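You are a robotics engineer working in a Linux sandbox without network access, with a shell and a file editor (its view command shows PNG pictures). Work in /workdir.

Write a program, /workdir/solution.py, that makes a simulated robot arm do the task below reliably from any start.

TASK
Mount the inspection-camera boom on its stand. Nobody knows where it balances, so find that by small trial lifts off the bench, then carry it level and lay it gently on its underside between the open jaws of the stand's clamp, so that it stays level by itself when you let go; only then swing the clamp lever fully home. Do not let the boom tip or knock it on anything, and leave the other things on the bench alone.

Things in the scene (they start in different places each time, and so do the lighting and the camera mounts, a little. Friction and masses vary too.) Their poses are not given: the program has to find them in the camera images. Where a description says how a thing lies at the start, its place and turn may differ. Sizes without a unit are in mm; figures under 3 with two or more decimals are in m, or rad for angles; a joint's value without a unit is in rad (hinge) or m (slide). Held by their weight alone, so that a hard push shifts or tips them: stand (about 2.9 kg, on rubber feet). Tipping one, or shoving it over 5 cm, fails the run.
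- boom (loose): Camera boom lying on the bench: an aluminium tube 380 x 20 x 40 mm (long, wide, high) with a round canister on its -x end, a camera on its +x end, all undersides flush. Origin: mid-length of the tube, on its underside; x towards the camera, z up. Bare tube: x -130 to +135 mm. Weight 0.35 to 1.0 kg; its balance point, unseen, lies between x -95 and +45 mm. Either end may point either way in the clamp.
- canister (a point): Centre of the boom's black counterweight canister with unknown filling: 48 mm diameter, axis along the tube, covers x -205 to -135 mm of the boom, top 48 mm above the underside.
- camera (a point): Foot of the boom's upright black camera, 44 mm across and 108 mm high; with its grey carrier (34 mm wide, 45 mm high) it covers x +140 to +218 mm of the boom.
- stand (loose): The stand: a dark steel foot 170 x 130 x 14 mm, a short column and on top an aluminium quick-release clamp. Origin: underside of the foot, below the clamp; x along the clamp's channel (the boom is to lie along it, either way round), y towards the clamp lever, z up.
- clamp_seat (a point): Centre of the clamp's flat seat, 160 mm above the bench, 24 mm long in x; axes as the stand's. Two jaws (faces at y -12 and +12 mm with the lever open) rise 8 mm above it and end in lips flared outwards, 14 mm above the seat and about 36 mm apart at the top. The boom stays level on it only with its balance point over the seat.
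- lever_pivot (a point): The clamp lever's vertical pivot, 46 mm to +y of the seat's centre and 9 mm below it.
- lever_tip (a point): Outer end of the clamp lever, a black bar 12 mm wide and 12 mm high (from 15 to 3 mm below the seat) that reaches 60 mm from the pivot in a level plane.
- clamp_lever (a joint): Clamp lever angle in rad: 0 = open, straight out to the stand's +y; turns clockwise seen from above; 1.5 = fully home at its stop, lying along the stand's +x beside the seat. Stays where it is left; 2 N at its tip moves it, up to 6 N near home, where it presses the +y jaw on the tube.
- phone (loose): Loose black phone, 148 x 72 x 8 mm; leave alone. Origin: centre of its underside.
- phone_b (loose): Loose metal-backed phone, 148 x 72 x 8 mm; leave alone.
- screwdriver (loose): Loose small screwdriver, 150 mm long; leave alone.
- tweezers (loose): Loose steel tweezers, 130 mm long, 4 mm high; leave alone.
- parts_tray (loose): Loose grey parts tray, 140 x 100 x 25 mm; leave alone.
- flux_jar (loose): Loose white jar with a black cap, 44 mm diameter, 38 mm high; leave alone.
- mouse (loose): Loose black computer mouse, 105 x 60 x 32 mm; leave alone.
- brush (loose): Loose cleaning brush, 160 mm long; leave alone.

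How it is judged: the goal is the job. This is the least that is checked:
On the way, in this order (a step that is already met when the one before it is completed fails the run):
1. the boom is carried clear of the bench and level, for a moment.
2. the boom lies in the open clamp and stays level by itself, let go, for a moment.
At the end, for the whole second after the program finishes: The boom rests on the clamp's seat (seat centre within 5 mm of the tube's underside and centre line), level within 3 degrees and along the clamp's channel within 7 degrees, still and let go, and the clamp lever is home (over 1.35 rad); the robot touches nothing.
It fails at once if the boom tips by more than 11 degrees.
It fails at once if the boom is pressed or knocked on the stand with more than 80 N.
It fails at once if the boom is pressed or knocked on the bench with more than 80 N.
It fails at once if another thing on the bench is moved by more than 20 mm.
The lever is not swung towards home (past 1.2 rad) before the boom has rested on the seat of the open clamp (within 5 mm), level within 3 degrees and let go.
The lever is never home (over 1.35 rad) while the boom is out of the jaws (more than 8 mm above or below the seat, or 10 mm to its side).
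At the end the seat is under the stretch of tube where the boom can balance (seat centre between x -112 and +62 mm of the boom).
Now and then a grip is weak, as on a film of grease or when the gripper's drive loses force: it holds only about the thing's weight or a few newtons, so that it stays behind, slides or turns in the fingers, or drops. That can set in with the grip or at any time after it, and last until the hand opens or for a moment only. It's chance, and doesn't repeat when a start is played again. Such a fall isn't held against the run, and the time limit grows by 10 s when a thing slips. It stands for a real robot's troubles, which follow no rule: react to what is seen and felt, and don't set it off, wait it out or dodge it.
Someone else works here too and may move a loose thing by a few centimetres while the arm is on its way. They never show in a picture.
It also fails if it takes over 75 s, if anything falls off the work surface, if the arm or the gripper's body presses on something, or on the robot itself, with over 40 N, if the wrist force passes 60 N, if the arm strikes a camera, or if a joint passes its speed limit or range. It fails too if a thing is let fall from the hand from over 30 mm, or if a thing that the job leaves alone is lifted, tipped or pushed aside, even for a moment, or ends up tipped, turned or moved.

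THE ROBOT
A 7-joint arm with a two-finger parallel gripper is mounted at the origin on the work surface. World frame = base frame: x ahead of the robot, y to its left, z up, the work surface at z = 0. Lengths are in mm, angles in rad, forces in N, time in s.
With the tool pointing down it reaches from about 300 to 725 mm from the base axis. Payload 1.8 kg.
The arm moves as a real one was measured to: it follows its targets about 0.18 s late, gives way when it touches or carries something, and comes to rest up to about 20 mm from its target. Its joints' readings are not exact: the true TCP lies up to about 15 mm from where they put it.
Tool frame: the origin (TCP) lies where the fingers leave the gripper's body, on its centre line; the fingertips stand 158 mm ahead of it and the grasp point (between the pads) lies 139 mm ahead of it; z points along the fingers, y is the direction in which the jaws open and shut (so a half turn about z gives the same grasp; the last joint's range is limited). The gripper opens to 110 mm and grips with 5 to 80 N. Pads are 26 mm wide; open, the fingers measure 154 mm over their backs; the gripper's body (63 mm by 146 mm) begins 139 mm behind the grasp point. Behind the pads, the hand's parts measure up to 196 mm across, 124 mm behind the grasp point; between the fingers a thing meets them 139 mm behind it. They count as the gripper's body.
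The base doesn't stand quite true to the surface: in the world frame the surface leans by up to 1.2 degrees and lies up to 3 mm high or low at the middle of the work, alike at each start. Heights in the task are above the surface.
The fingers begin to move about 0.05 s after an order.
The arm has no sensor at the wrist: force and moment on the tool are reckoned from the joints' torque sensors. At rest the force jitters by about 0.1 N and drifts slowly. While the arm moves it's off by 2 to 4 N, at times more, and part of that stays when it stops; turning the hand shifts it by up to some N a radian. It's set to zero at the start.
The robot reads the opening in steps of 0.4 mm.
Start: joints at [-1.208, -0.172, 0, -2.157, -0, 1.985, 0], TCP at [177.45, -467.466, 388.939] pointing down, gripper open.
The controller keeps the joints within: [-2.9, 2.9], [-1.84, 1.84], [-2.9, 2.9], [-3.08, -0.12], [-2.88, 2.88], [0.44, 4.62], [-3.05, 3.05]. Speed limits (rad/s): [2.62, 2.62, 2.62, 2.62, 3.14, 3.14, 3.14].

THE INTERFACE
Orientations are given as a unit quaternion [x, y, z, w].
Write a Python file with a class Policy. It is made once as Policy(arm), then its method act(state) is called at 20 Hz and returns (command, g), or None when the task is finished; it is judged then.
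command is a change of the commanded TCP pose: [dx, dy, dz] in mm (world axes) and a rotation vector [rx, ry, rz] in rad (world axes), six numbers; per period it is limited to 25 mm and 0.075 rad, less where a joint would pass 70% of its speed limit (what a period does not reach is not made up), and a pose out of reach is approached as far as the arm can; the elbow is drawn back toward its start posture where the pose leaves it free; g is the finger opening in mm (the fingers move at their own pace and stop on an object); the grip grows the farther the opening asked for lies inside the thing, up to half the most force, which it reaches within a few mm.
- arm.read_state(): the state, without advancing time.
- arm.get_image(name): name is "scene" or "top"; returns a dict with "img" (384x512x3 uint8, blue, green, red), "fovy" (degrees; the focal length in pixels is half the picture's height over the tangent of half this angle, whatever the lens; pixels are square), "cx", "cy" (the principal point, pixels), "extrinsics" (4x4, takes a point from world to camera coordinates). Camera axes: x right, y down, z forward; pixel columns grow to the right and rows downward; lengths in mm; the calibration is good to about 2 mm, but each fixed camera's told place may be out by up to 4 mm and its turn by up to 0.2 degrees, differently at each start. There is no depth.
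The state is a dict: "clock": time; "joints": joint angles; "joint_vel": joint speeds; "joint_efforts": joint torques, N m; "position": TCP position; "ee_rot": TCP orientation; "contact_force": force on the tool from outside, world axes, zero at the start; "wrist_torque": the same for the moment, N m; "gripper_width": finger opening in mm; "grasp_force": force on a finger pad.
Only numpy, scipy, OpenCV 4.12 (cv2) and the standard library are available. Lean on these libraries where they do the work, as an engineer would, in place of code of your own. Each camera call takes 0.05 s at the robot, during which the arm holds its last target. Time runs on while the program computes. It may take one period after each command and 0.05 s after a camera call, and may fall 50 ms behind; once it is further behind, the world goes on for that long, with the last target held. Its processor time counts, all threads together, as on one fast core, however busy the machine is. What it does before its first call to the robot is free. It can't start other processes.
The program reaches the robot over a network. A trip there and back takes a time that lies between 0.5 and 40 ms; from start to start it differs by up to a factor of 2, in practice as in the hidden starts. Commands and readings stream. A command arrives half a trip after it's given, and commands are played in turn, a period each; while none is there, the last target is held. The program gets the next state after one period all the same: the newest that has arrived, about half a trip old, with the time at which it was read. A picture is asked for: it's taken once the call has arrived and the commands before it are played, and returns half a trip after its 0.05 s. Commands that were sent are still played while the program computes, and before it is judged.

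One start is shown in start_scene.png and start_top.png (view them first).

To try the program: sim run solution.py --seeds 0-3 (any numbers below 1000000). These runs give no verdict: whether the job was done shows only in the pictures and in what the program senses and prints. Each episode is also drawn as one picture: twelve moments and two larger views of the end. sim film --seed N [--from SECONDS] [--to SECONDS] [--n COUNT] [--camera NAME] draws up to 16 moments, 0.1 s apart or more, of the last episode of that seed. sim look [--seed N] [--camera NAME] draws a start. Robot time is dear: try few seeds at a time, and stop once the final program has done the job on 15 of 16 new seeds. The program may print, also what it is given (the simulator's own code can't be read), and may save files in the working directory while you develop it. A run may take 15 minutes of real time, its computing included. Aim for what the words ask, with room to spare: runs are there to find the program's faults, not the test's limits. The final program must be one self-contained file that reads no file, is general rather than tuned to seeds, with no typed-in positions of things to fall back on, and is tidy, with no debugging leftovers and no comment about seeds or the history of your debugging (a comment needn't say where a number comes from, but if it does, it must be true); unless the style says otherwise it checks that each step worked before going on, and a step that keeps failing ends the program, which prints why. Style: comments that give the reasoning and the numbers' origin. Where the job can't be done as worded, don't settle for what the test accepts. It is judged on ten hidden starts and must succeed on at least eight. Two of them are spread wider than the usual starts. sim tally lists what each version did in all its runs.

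View /workdir/start_scene.png

View /workdir/start_top.png

```bash
cd /workdir; ls -la; sim --help; sim run --help; sim look --help; sim film --help; nproc; python3 -V
```

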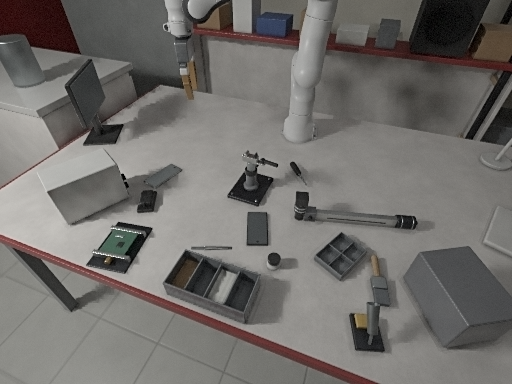

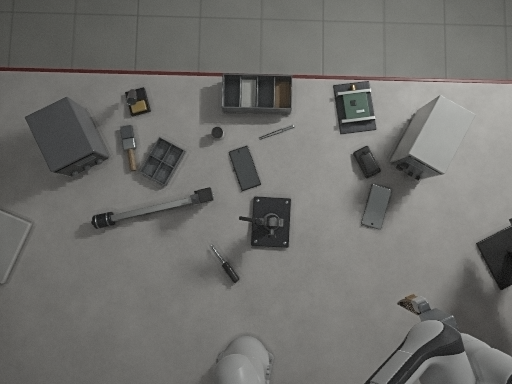

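```text
total 508
drwxr-xr-x  3 agent agent   4096 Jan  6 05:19 .
drwxr-xr-x 23 root  root    4096 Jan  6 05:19 ..
drwxr-xr-x  2 agent agent   4096 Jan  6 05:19 pics
-rw-r--r--  1 agent agent 268313 Jan  1  1970 start_scene.png
-rw-r--r--  1 agent agent 234680 Jan  1  1970 start_top.png
usage: sim [-h] {run,look,film,tally} ...

positional arguments:
  {run,look,film,tally}

options:
  -h, --help            show this help message and exit
usage: sim run [-h] [--seeds SEEDS] [--film] program

positional arguments:
  program

options:
  -h, --help     show this help message and exit
  --seeds SEEDS
  --film
usage: sim look [-h] [--seed SEED] [--camera CAMERA]

options:
  -h, --help       show this help message and exit
  --seed SEED
  --camera CAMERA
usage: sim film [-h] [--seed SEED] [--from START] [--to STOP] [--n N]
                [--camera CAMERA]

options:
  -h, --help       show this help message and exit
  --seed SEED
  --from START
  --to STOP
  --n N
  --camera CAMERA
4
Python 3.13.15
```

```bash
cd /workdir; ls pics; sim look --seed 1; sim look --seed 1 --camera top; sim tally; python3 -c "import cv2,scipy,numpy;print(cv2.__version__,scipy.__version__,numpy.__version__)"; pip list 2>/dev/null; ls -la pics
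```

```text
picture: /workdir/pics/look_1.png
picture: /workdir/pics/look_2.png
no runs yet
4.12.0 1.16.1 2.3.5
total 512
drwxr-xr-x 2 agent agent   4096 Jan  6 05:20 .
drwxr-xr-x 3 agent agent   4096 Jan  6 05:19 ..
-rw-r--r-- 1 agent agent 270517 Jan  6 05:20 look_1.png
-rw-r--r-- 1 agent agent 239817 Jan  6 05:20 look_2.png
```

```bash
cd /workdir; mkdir -p data; cat > grab.py <<'E'
import numpy as np, pickle, time, glob
class Policy:
    def __init__(s, arm):
        s.arm=arm
    def act(s, st):
        d={'st':st}
        for n in ('scene','top'):
            d[n]=[s.arm.get_image(n) for _ in range(3)]
        print(st, s.arm.read_state()['clock'])
        k=len(glob.glob('/workdir/data/g*.pkl'))
        pickle.dump(d,open('/workdir/data/g%02d.pkl'%k,'wb'))
        print(k,[ (n,{a:b for a,b in d[n][0].items() if a!='img'}) for n in ('scene','top')])
        return None
E
time sim run grab.py --seeds 0-1; ls data
```

```text
seed 0: ran (1.62 s)
  peaks (forces smoothed over 0.04 s; joint_speed as a share of its limit): {'wrist_N': 0.06, 'joint_speed': 0.0}
  printed:
    {'clock': 0.0, 'joints': array([-1.20800240e+00, -1.61404854e-01,  3.75719614e-05, -2.15629551e+00,
            8.57213874e-07,  1.98546673e+00,  5.03978266e-06]), 'joint_vel': array([-0.002063  , -0.00014697, -0.00171977,  0.00014408,  0.00097784,
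            0.00313773, -0.0008836 ]), 'joint_efforts': array([ -0.27752661, -28.28634344,  -0.48496819,  26.08930611,
             0.73991078,   2.89908568,  -0.03222295]), 'position': array([ 177.73710411, -468.17350288,  384.00730617]), 'ee_rot': array([ 0.82306962, -0.56792094, -0.00387981, -0.00267386]), 'contact_force': array([0., 0., 0.]), 'wrist_torque': array([-0.00440378, -0.00284853, -0.00662398]), 'grasp_force': 0.0, 'gripper_width': 110.376} 0.325
    1 [('scene', {'fovy': 66.99753974331955, 'cx': 255.54529838555223, 'cy': 189.35954907479632, 'extrinsics': array([[-3.61821389e-01,  9.31925572e-01,  2.44951019e-02,
             2.20625613e+02],
           [ 6.32157688e-01,  2.64578193e-01, -7.28268520e-01,
            -2.74725631e+02],
           [-6.85172927e-01, -2.48018361e-01, -6.84853964e-01,
             1.45637485e+03],
           [ 0.00000000e+00,  0.00000000e+00,  0.00000000e+00,
             1.00000000e+00]])}), ('top', {'fovy': 55.52770828740993, 'cx': 259.61045715383113, 'cy': 189.44831326894382, 'extrinsics': array([[-5.90114370e-03, -9.99812919e-01, -1.84201735e-02,
            -3.05883689e+01],
           [-9.93060893e-01,  8.02288521e-03, -1.17327302e-01,
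             5.85944577e+02],
           [ 1.17453135e-01,  1.75999887e-02, -9.92922455e-01,
             1.21158492e+03],
           [ 0.00000000e+00,  0.00000000e+00,  0.00000000e+00,
             1.00000000e+00]])})]
seed 1: ran (1.62 s)
  peaks (forces smoothed over 0.04 s; joint_speed as a share of its limit): {'wrist_N': 0.06, 'joint_speed': 0.0}
  printed:
    {'clock': 0.0, 'joints': array([-1.20799928e+00, -1.61401998e-01,  3.32259476e-05, -2.15629862e+00,
            1.73754177e-06,  1.98547498e+00, -1.11989195e-06]), 'joint_vel': array([-0.00176626,  0.00060666,  0.00215185,  0.00189961,  0.00123257,
            0.00159739, -0.00030222]), 'joint_efforts': array([ -0.27522326, -28.26920432,  -0.47672879,  26.10970832,
             0.7551781 ,   2.9056683 ,  -0.03249131]), 'position': array([ 177.73694546, -468.17449617,  384.00512819]), 'ee_rot': array([ 0.82307094, -0.56791904, -0.00387843, -0.00267384]), 'contact_force': array([0., 0., 0.]), 'wrist_torque': array([ 0.00653661, -0.01495546,  0.00442472]), 'grasp_force': 0.0, 'gripper_width': 110.376} 0.3167
    0 [('scene', {'fovy': 66.99753974331955, 'cx': 255.54529838555223, 'cy': 189.35954907479632, 'extrinsics': array([[-3.23248798e-01,  9.45973384e-01,  2.53884034e-02,
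             1.90123939e+02],
           [ 6.28995125e-01,  2.34823896e-01, -7.41095723e-01,
            -2.77426128e+02],
           [-7.07018633e-01, -2.23589119e-01, -6.70919189e-01,
             1.43900239e+03],
           [ 0.00000000e+00,  0.00000000e+00,  0.00000000e+00,
             1.00000000e+00]])}), ('top', {'fovy': 55.52770828740993, 'cx': 259.61045715383113, 'cy': 189.44831326894382, 'extrinsics': array([[-2.00939231e-02, -9.99544615e-01, -2.25121565e-02,
            -9.57589650e+00],
           [-9.91791462e-01,  2.27718725e-02, -1.25821850e-01,
             5.84728928e+02],
           [ 1.26277196e-01,  1.97991101e-02, -9.91797391e-01,
             1.23074978e+03],
           [ 0.00000000e+00,  0.00000000e+00,  0.00000000e+00,
             1.00000000e+00]])})]
2 run
g00.pkl
g01.pkl

real	0m2.538s
user	0m0.022s
sys	0m0.004s
```

```bash
cd /workdir; cat > grab.py <<'E'
import numpy as np, pickle, os
class Policy:
    def __init__(s, arm):
        s.arm=arm
    def act(s, st):
        d={'st':st}
        for n in ('scene','top'):
            d[n]=[s.arm.get_image(n) for _ in range(3)]
        k='%d'%abs(d['top'][0]['extrinsics'][0,3]*1000)
        pickle.dump(d,open('/workdir/data/h%s.pkl'%k,'wb'))
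        print('KEY',k)
        return None
E
rm data/*; sim run grab.py --seeds 0-19 | awk '/^seed/{s=$2; sub(":","",s)} /KEY/{printf "mv data/h%s.pkl data/g%02d.pkl\n",$2,s}' | sh; ls data
cat > mont.py <<'E'
import pickle,cv2,numpy as np
for n in ('top','scene'):
  for p in range(2):
    ims=[]
    for k in range(p*10,p*10+9):
        d=pickle.load(open('data/g%02d.pkl'%k,'rb'))
        im=d[n][0]['img'].copy(); cv2.putText(im,str(k),(5,20),0,.7,(0,255,255),2); ims.append(im)
    cv2.imwrite(f'm_{n}{p}.png',np.vstack([np.hstack(ims[i:i+3]) for i in (0,3,6)]))
d=pickle.load(open('data/g00.pkl','rb'))
print((d['top'][0]['img'].astype(float)-d['top'][1]['img']).std())
E
python3 mont.py
```

View /workdir/m_top0.png

View /workdir/m_scene0.png

View /workdir/m_top1.png

```text
g00.pkl
g01.pkl
g02.pkl
g03.pkl
g04.pkl
g05.pkl
g06.pkl
g07.pkl
g08.pkl
g09.pkl
g10.pkl
g11.pkl
g12.pkl
g13.pkl
g14.pkl
g15.pkl
g16.pkl
g17.pkl
g18.pkl
g19.pkl
2.2305352524254576
```

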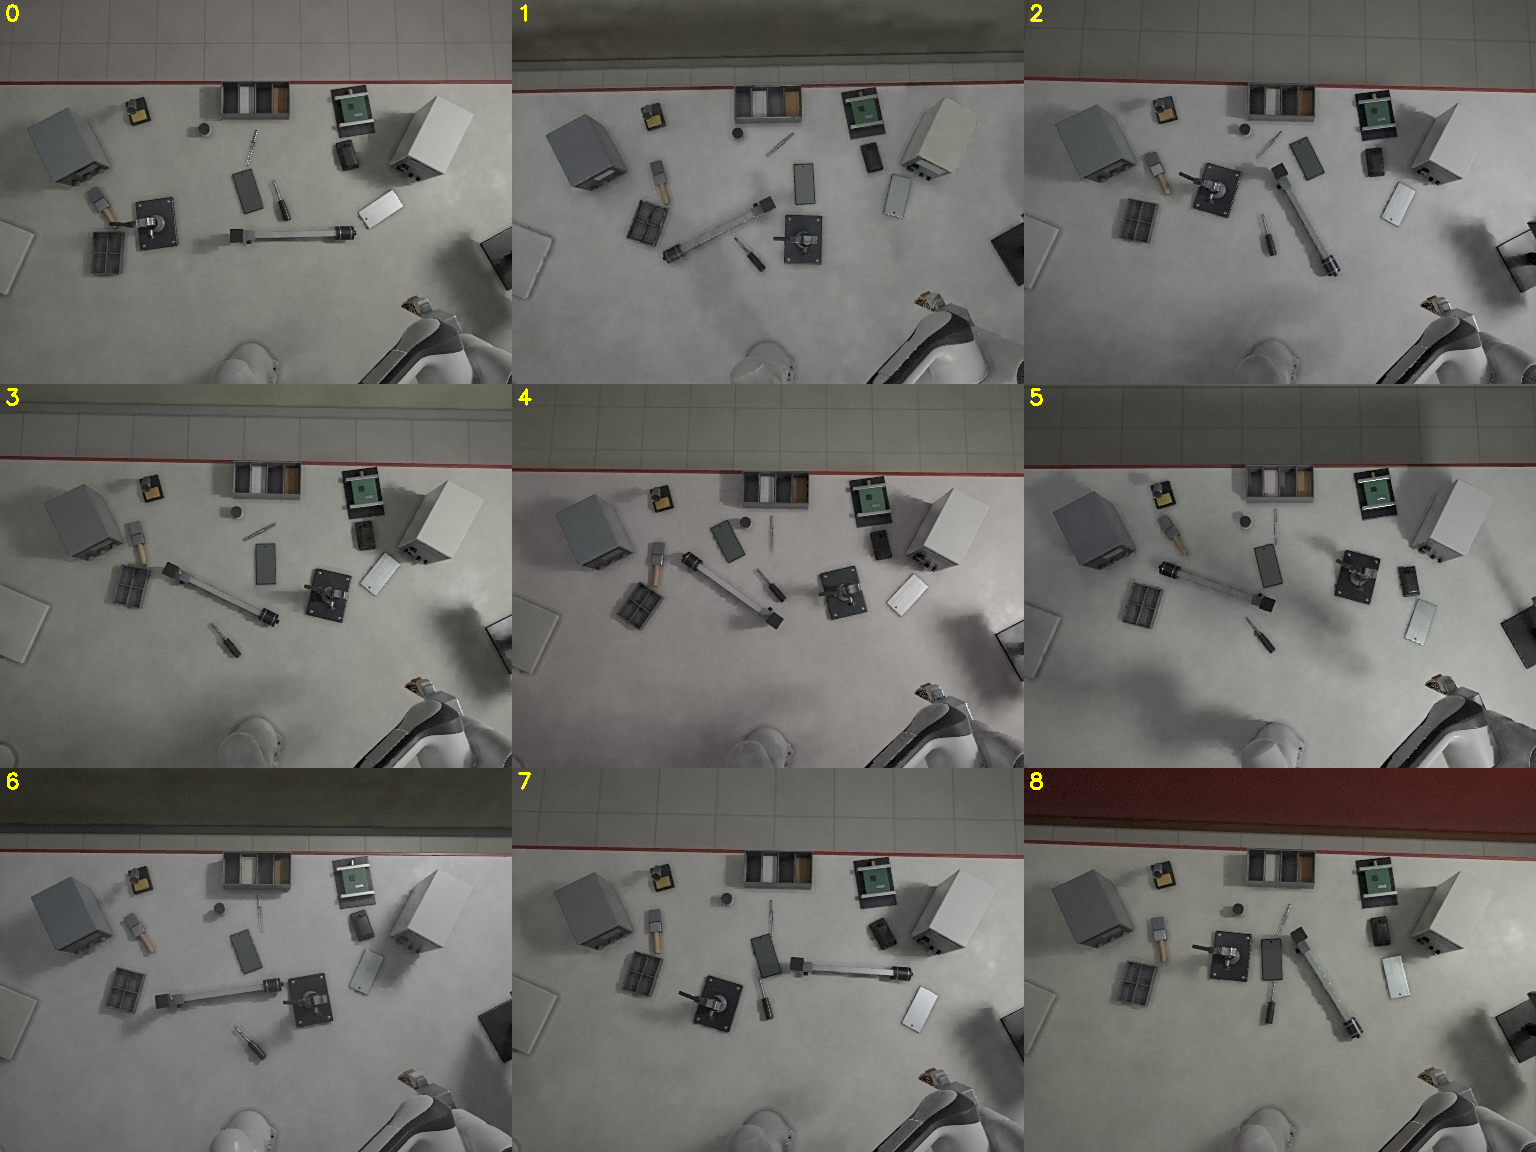

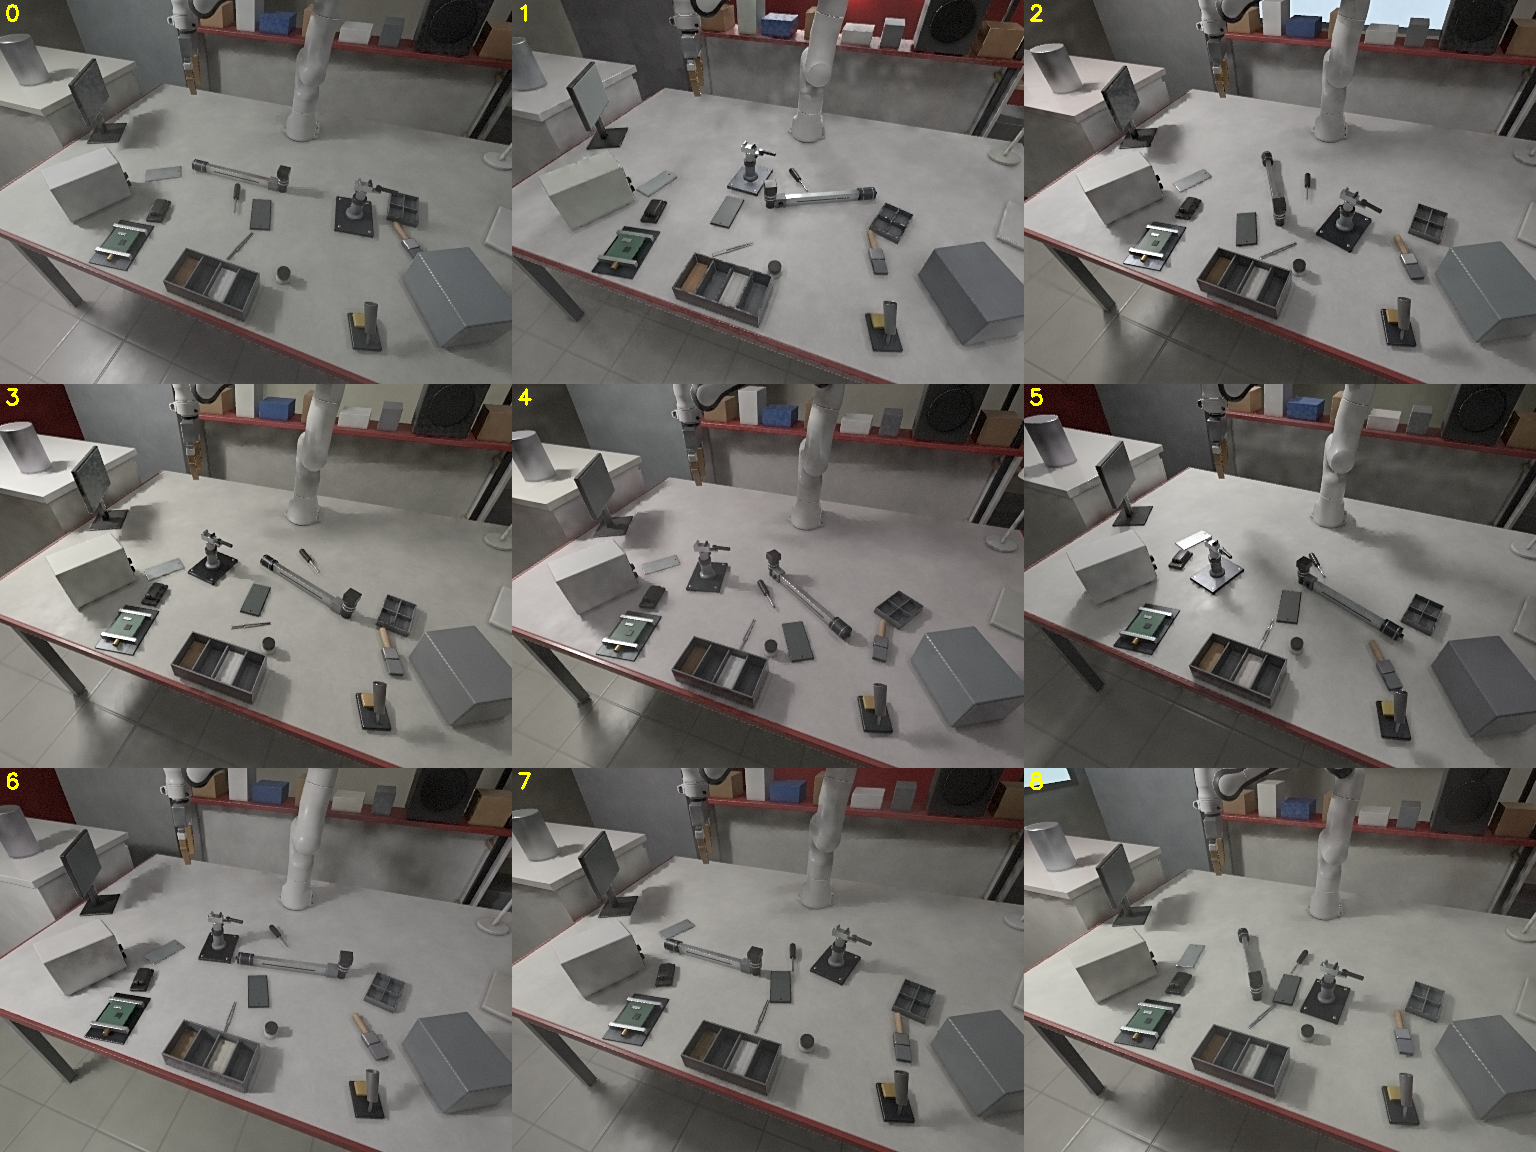

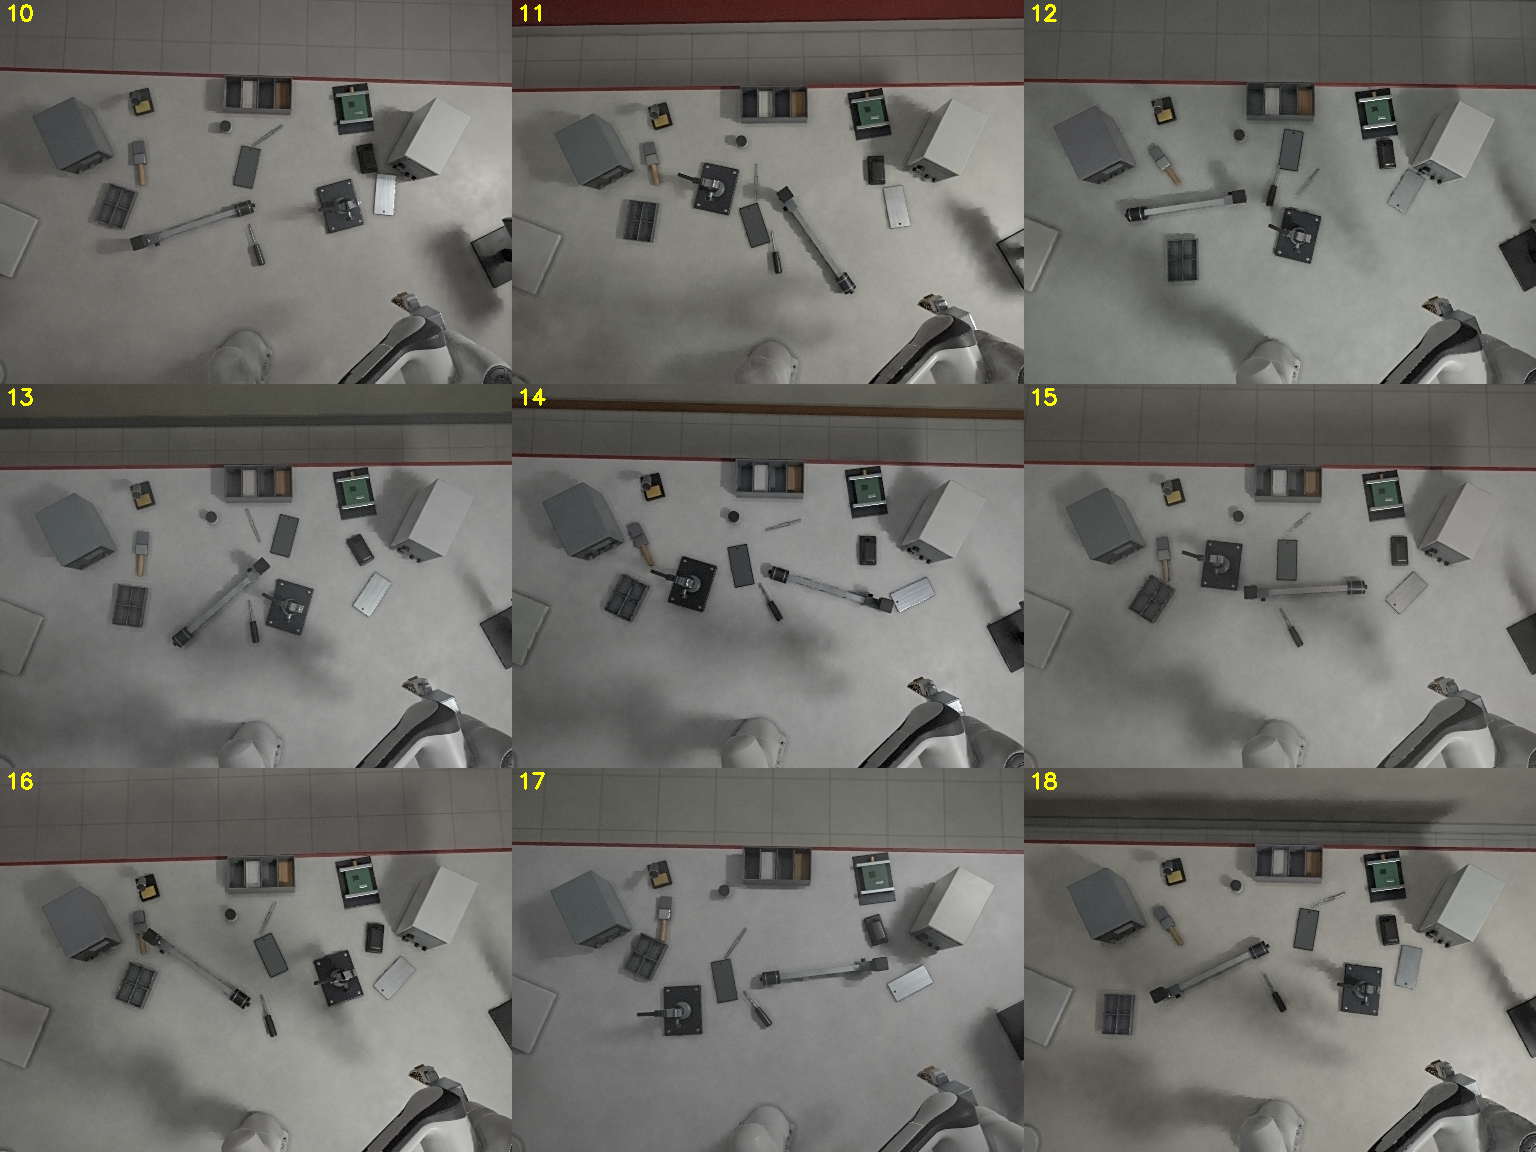

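```bash
cd /workdir; cat > zoom.py <<'E'
import pickle,cv2,numpy as np
def L(k,n):
    d=pickle.load(open('data/g%02d.pkl'%k,'rb')); return np.mean([x['img'] for x in d[n]],0)
def crop(im,x,y,w,h,s): return cv2.resize(np.clip(im[y-h//2:y+h//2,x-w//2:x+w//2]*1.4,0,255).astype(np.uint8),None,fx=s,fy=s,interpolation=cv2.INTER_CUBIC)
a=np.hstack([crop(L(0,'top'),150,222,84,84,6),crop(L(1,'top'),287,238,84,84,6),crop(L(5,'top'),330,192,84,84,6)])
b=np.hstack([crop(L(0,'scene'),360,207,84,84,6),crop(L(1,'scene'),238,168,84,84,6),crop(L(2,'scene'),325,218,84,84,6)])
cv2.imwrite('z1.png',np.vstack([a,b]))
a=np.hstack([crop(L(0,'top'),292,235,150,60,5),crop(L(7,'top'),338,200,150,60,5)])
b=np.hstack([crop(L(0,'scene'),242,175,150,60,5),crop(L(6,'scene'),295,197,150,60,5)])
c=np.hstack([crop(L(1,'scene'),308,195,150,60,5),crop(L(17,'top'),312,203,150,60,5)])
cv2.imwrite('z2.png',np.vstack([a,b,c]))
E
python3 zoom.py
```

View /workdir/z1.png

View /workdir/z2.png

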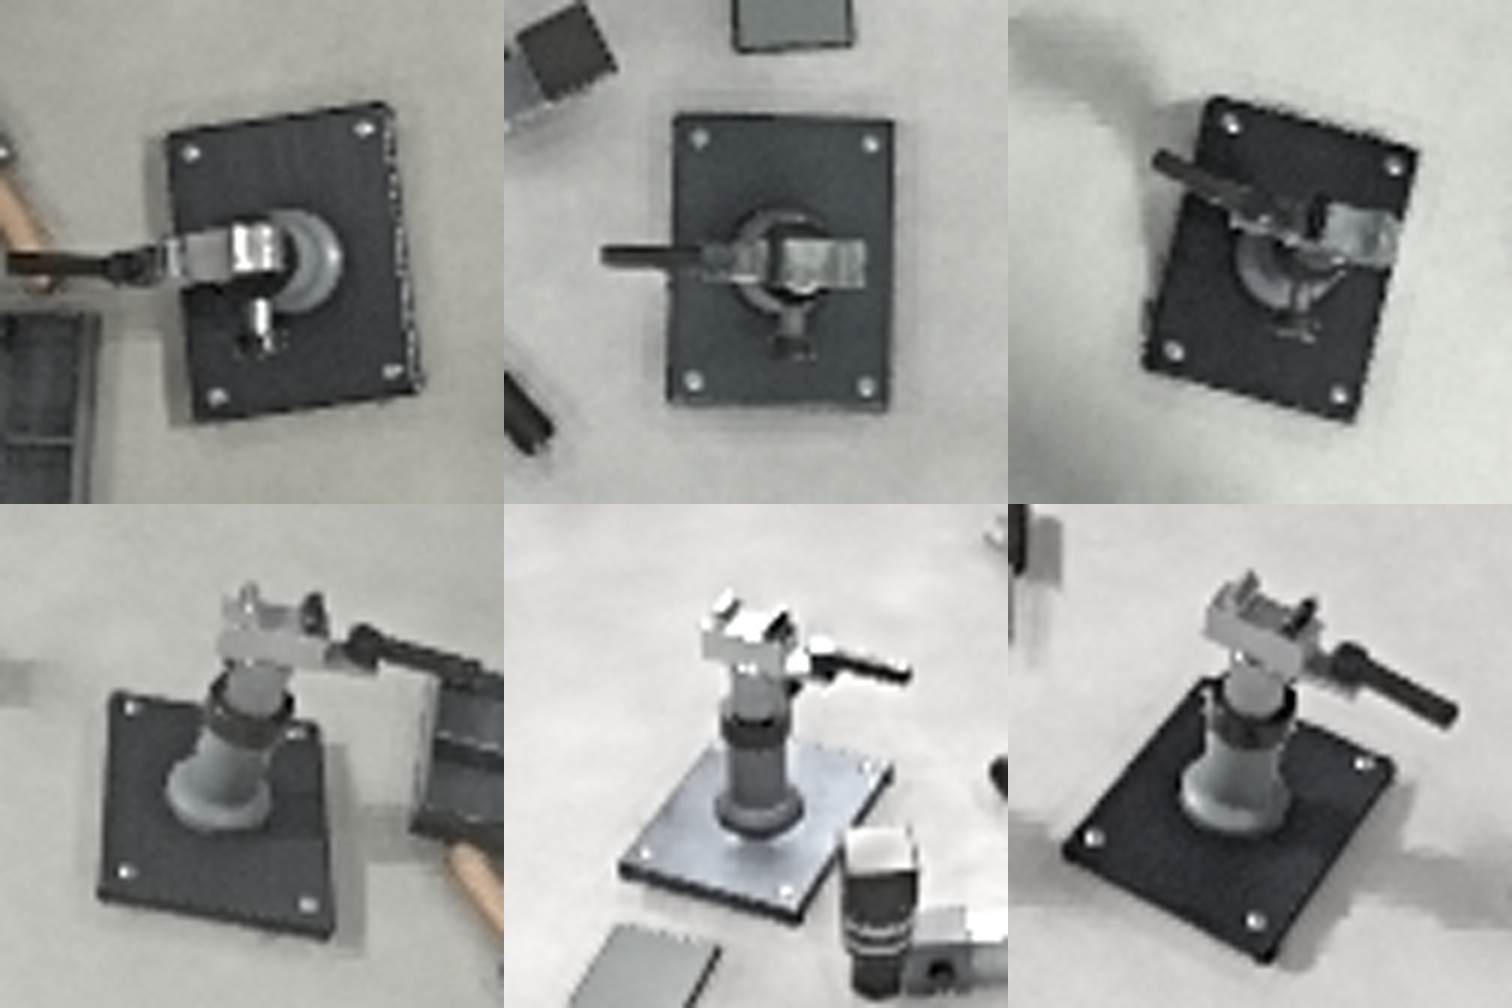

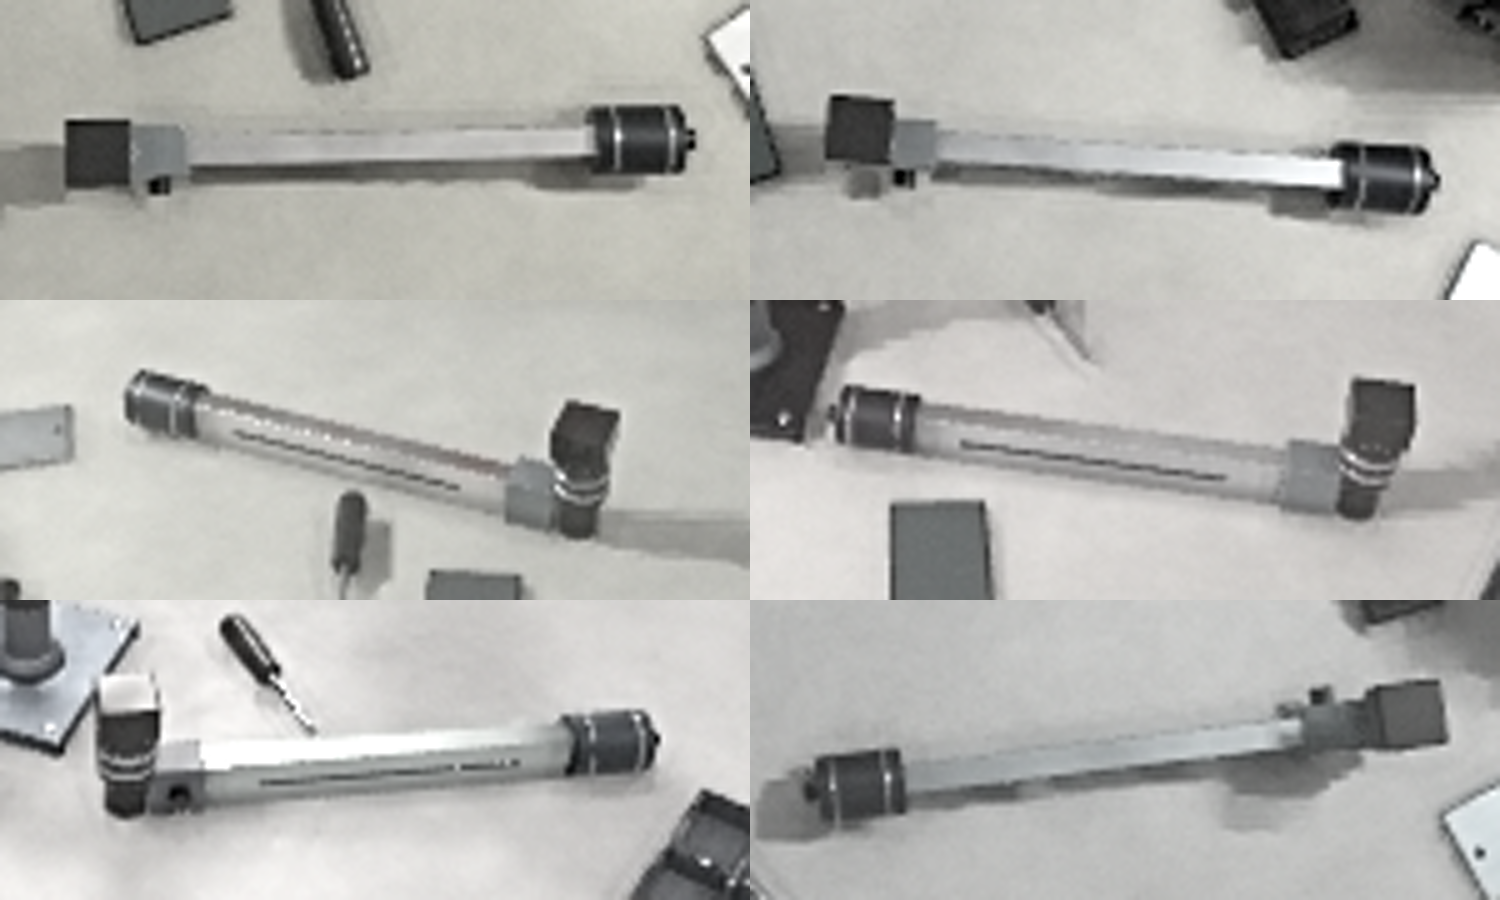

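```bash
cd /workdir; cat > exp1.py <<'E'
import numpy as np, pickle
from scipy.spatial.transform import Rotation as Rot
def down(y): return Rot.from_euler('z',y)*Rot.from_euler('x',np.pi)
class Policy:
    def __init__(s, arm):
        s.arm=arm; s.gen=s.main(); s.log=[]; s.pics=[]; s.g=110
        s.p=np.array([177.45,-467.466,388.939]); s.R=down(-1.208)
    def act(s, st):
        s.st=st; s.log.append(dict(st,cp=s.p.copy(),cq=s.R.as_quat(),g=s.g))
        c=next(s.gen,None)
        if c is None:
            k='%d'%abs(s.pics[0]['top']['extrinsics'][0,3]*1000)
            pickle.dump((s.log,s.pics),open('/workdir/data/h%s.pkl'%k,'wb')); print('KEY',k); return None
        return c,s.g
    def go(s,p,yaw,T):
        p0,R0=s.p.copy(),s.R; w=(down(yaw)*R0.inv()).as_rotvec(); n=int(T*20); a0=0
        for i in range(1,n+1):
            t=i/n; a=t**3*(10-15*t+6*t*t); d=(np.array(p)-p0)*(a-a0); r=w*(a-a0); a0=a
            s.p=s.p+d; s.R=Rot.from_rotvec(r)*s.R
            yield np.r_[d,r]
    def wait(s,T):
        for i in range(int(T*20)): yield np.zeros(6)
    def pic(s): s.pics.append(dict(st=s.st,top=s.arm.get_image('top'),scene=s.arm.get_image('scene')))
    def main(s):
        s.pic()
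        for p,y,g,T in [((480,-300,400),0,60,2),((480,-300,380),-1.2,60,1.5),((500,0,380),0,0,2),((500,0,380),1.5,60,1.5),((480,300,380),1.2,60,2),((480,300,380),0,60,1.5),((620,100,380),0,30,1.5),((400,100,380),0,30,1.5)]:
            s.g=g
            yield from s.go(p,y,T); yield from s.wait(1); s.pic()
        for d in [(0,0,15),(0,0,-15),(0,0,15),(3,0,0),(3,0,0),(-3,0,0),(-3,0,0),(0,3,0),(0,3,0),(0,-3,0),(0,-3,0)]:
            yield from s.go(s.p+d,0,.4); yield from s.wait(.7)
E
cat > run.sh <<'E'
#!/bin/bash
# usage: run.sh prog seeds prefix
sim run $1 --seeds $2 > out.txt 2>&1
awk -v P=$3 '/^seed/{s=$2; sub(":","",s)} /KEY/{printf "mv data/h%s.pkl data/%s%02d.pkl\n",$2,P,s}' out.txt | sh
grep -v KEY out.txt
E
chmod +x run.sh; ./run.sh exp1.py 0-1 e; python3 -c "import matplotlib"; cat > a1.py <<'E'
import pickle,numpy as np,cv2
from scipy.spatial.transform import Rotation as Rot
np.set_printoptions(precision=2,suppress=True,linewidth=200)
for k in (0,1):
    log,pics=pickle.load(open('data/e%02d.pkl'%k,'rb'))
    for i in range(1,len(log)):
        l=log[i]
        if i==len(log)-1 or (np.abs(log[i+1]['cp']-l['cp']).max()+np.abs(log[i+1]['cq']-l['cq']).max()>1e-9 and np.allclose(log[i-1]['cp'],l['cp'],atol=1e-9,rtol=0)and np.allclose(log[i-1]['cq'],l['cq'],atol=1e-9,rtol=0)):
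            print('%.2f'%l['clock'],l['cp'],l['position']-l['cp'],np.degrees((Rot.from_quat(l['ee_rot'])*Rot.from_quat(l['cq']).inv()).as_rotvec()),l['contact_force'],l['wrist_torque']*10,l['gripper_width'])
    if k==0:
        for n in('top','scene'):
            ims=[p[n]['img'] for p in pics]
            cv2.imwrite(f'm_{n}.png',np.vstack([np.hstack(ims[i:i+3]) for i in (0,3,6)]))
E
python3 a1.py
```

View /workdir/m_top.png

View /workdir/m_scene.png

```text
seed 0: ran (35.93 s)
  peaks (forces smoothed over 0.04 s; joint_speed as a share of its limit): {'wrist_N': 1.32, 'joint_speed': 0.47}
  printed:
seed 1: ran (35.86 s)
  peaks (forces smoothed over 0.04 s; joint_speed as a share of its limit): {'wrist_N': 1.33, 'joint_speed': 0.47}
  printed:
seed 0 drawn, picture: /workdir/pics/film_24_0.png
seed 1 drawn, picture: /workdir/pics/film_24_1.png
2 run
3.11 [ 480. -300.  400.] [ 1.04  2.01 -8.63] [ 0.17 -0.84 -0.94] [-8.85 -2.5  -2.59] [-5.65 16.33  3.96] 60.102000000000004
5.72 [ 480. -300.  380.] [ 1.02 -0.52 -3.29] [0.93 0.41 0.98] [-1.59  0.11 -0.87] [-0.1   2.72  0.19] 60.102000000000004
8.84 [500.   0. 380.] [ 4.66  0.07 -5.6 ] [-0.08  1.48 -0.66] [-8.47 -3.26 -0.09] [-5.21 14.22  3.89] 0.378
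11.45 [500.  -0. 380.] [ 3.99  1.6  -5.65] [ 0.46  1.53 -7.93] [ -7.78 -12.68  -0.53] [-22.05  12.51   8.43] 60.102000000000004
14.56 [480. 300. 380.] [-1.69 -1.6  -7.97] [ 0.65  0.43 -6.1 ] [-10.   -11.28  -0.52] [-19.55  16.79   8.14] 60.102000000000004
17.18 [480. 300. 380.] [-1.26 -1.94 -7.92] [ 0.48  0.3  -5.96] [-9.02 -2.06 -0.54] [-3.48 15.33  4.01] 60.102000000000004
19.79 [620. 100. 380.] [-0.34 -0.28 -8.2 ] [-0.58 -0.83 -7.41] [-7.61 -2.56 -1.2 ] [-4.4  13.75  2.78] 29.862000000000002
22.41 [400. 100. 380.] [ 3.15 -1.5  -4.08] [ 0.02  1.6  -6.05] [-7.37 -1.03 -1.98] [-2.26 12.28  3.23] 29.862000000000002
23.62 [400. 100. 395.] [  3.97  -1.31 -10.32] [ 0.36  0.48 -6.05] [-9.22 -2.83 -1.46] [-5.04 15.97  4.03] 29.862000000000002
24.73 [400. 100. 380.] [ 0.75 -2.08 -2.97] [ 0.09  1.36 -6.05] [-7.25 -3.5   0.14] [-5.52 11.9   2.91] 29.862000000000002
25.82 [400. 100. 395.] [  4.05  -1.29 -10.78] [ 0.35  0.5  -6.05] [-8.21 -2.59 -0.57] [-4.28 13.77  3.57] 29.862000000000002
26.93 [403. 100. 395.] [ 1.5  -1.18 -9.96] [ 0.38  0.41 -6.05] [-9.12 -3.46 -1.  ] [-6.04 15.57  3.93] 29.862000000000002
28.02 [406. 100. 395.] [-0.72 -1.   -8.57] [ 0.42  0.25 -6.05] [-8.58 -2.76 -0.8 ] [-4.68 14.8   3.6 ] 29.862000000000002
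29.12 [403. 100. 395.] [ 2.28 -1.   -8.57] [ 0.43  0.25 -6.05] [-8.53 -2.72 -0.73] [-4.46 14.61  3.68] 29.862000000000002
30.23 [400. 100. 395.] [ 5.28 -1.   -8.57] [ 0.43  0.25 -6.05] [-8.47 -2.68 -0.78] [-4.62 14.66  3.7 ] 29.862000000000002
31.32 [400. 103. 395.] [ 4.78 -1.98 -8.57] [ 0.31  0.21 -6.03] [-8.18 -2.69  0.46] [-3.77 13.99  3.43] 29.862000000000002
32.42 [400. 106. 395.] [ 4.08 -2.22 -8.57] [ 0.26  0.2  -6.02] [-7.37 -2.87  0.47] [-4.24 12.6   3.08] 29.862000000000002
33.52 [400. 103. 395.] [ 4.08  0.78 -8.58] [ 0.26  0.2  -6.02] [-7.48 -2.92  0.56] [-4.4  12.77  3.24] 29.862000000000002
34.62 [400. 100. 395.] [ 4.31  2.89 -8.57] [ 0.31  0.21 -6.14] [-7.7  -2.93  0.46] [-4.28 13.14  3.11] 29.862000000000002
3.11 [ 480. -300.  400.] [ 1.04  2.01 -8.63] [ 0.16 -0.84 -0.94] [ 0.87  7.77 -1.47] [2.47 1.69 6.49] 60.102000000000004
5.72 [ 480. -300.  380.] [ 1.02 -0.52 -3.29] [0.93 0.41 0.98] [0.75 1.19 1.73] [-1.34 -0.67  0.85] 60.102000000000004
8.82 [500.   0. 380.] [ 4.66  0.07 -5.6 ] [-0.08  1.48 -0.66] [2.49 6.09 1.21] [ 1.8  -1.93  5.33] 0.378
11.43 [500.  -0. 380.] [ 3.99  1.6  -5.65] [ 0.46  1.54 -7.93] [-1.26 10.38  0.18] [2.2  0.29 4.97] 60.102000000000004
14.53 [480. 300. 380.] [-1.69 -1.61 -7.97] [ 0.64  0.43 -6.1 ] [-1.63 11.33 -1.32] [1.72 1.31 7.33] 60.102000000000004
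17.14 [480. 300. 380.] [-1.26 -1.94 -7.92] [ 0.48  0.3  -5.97] [1.21 5.65 0.67] [ 1.8  -1.18  4.7 ] 60.102000000000004
19.74 [620. 100. 380.] [-0.34 -0.27 -8.21] [-0.58 -0.82 -7.41] [ 2.8   3.58 -0.26] [ 1.52 -0.28  3.6 ] 29.862000000000002
22.35 [400. 100. 380.] [ 3.15 -1.5  -4.09] [ 0.02  1.6  -6.06] [2.69 6.39 0.99] [ 1.89 -2.04  5.72] 29.862000000000002
23.56 [400. 100. 395.] [  3.97  -1.31 -10.32] [ 0.36  0.48 -6.05] [2.09 7.72 0.78] [ 2.15 -1.22  6.84] 29.862000000000002
24.66 [400. 100. 380.] [ 0.75 -2.08 -2.97] [ 0.09  1.36 -6.05] [1.77 6.75 0.6 ] [ 2.16 -1.49  5.6 ] 29.862000000000002
25.76 [400. 100. 395.] [  4.05  -1.29 -10.78] [ 0.35  0.5  -6.05] [2.74 7.38 0.3 ] [ 2.27 -1.1   6.67] 29.862000000000002
26.86 [403. 100. 395.] [ 1.5  -1.18 -9.96] [ 0.38  0.41 -6.05] [ 2.87  7.16 -0.36] [ 2.4  -0.4   6.15] 29.862000000000002
27.96 [406. 100. 395.] [-0.72 -1.   -8.57] [ 0.43  0.25 -6.05] [ 2.41  6.75 -1.3 ] [2.66 0.23 5.89] 29.862000000000002
29.06 [403. 100. 395.] [ 2.28 -1.   -8.57] [ 0.43  0.25 -6.05] [ 2.5   6.7  -1.46] [2.54 0.41 5.8 ] 29.862000000000002
30.16 [400. 100. 395.] [ 5.28 -1.   -8.57] [ 0.43  0.25 -6.05] [ 2.45  6.69 -1.41] [2.72 0.43 5.85] 29.862000000000002
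31.26 [400. 103. 395.] [ 4.78 -1.99 -8.57] [ 0.31  0.21 -6.03] [ 2.94  7.32 -1.27] [2.74 0.44 6.49] 29.862000000000002
32.36 [400. 106. 395.] [ 4.08 -2.22 -8.57] [ 0.26  0.2  -6.02] [ 1.29  7.18 -1.07] [2.46 0.53 5.86] 29.862000000000002
33.46 [400. 103. 395.] [ 4.08  0.78 -8.57] [ 0.26  0.2  -6.02] [ 1.14  7.12 -0.97] [2.72 0.56 5.93] 29.862000000000002
34.56 [400. 100. 395.] [ 4.31  2.89 -8.57] [ 0.31  0.21 -6.14] [ 1.55  6.56 -0.94] [2.68 0.4  5.42] 29.862000000000002
Traceback (most recent call last):
  File "<string>", line 1, in <module>
    import matplotlib
ModuleNotFoundError: No module named 'matplotlib'
```

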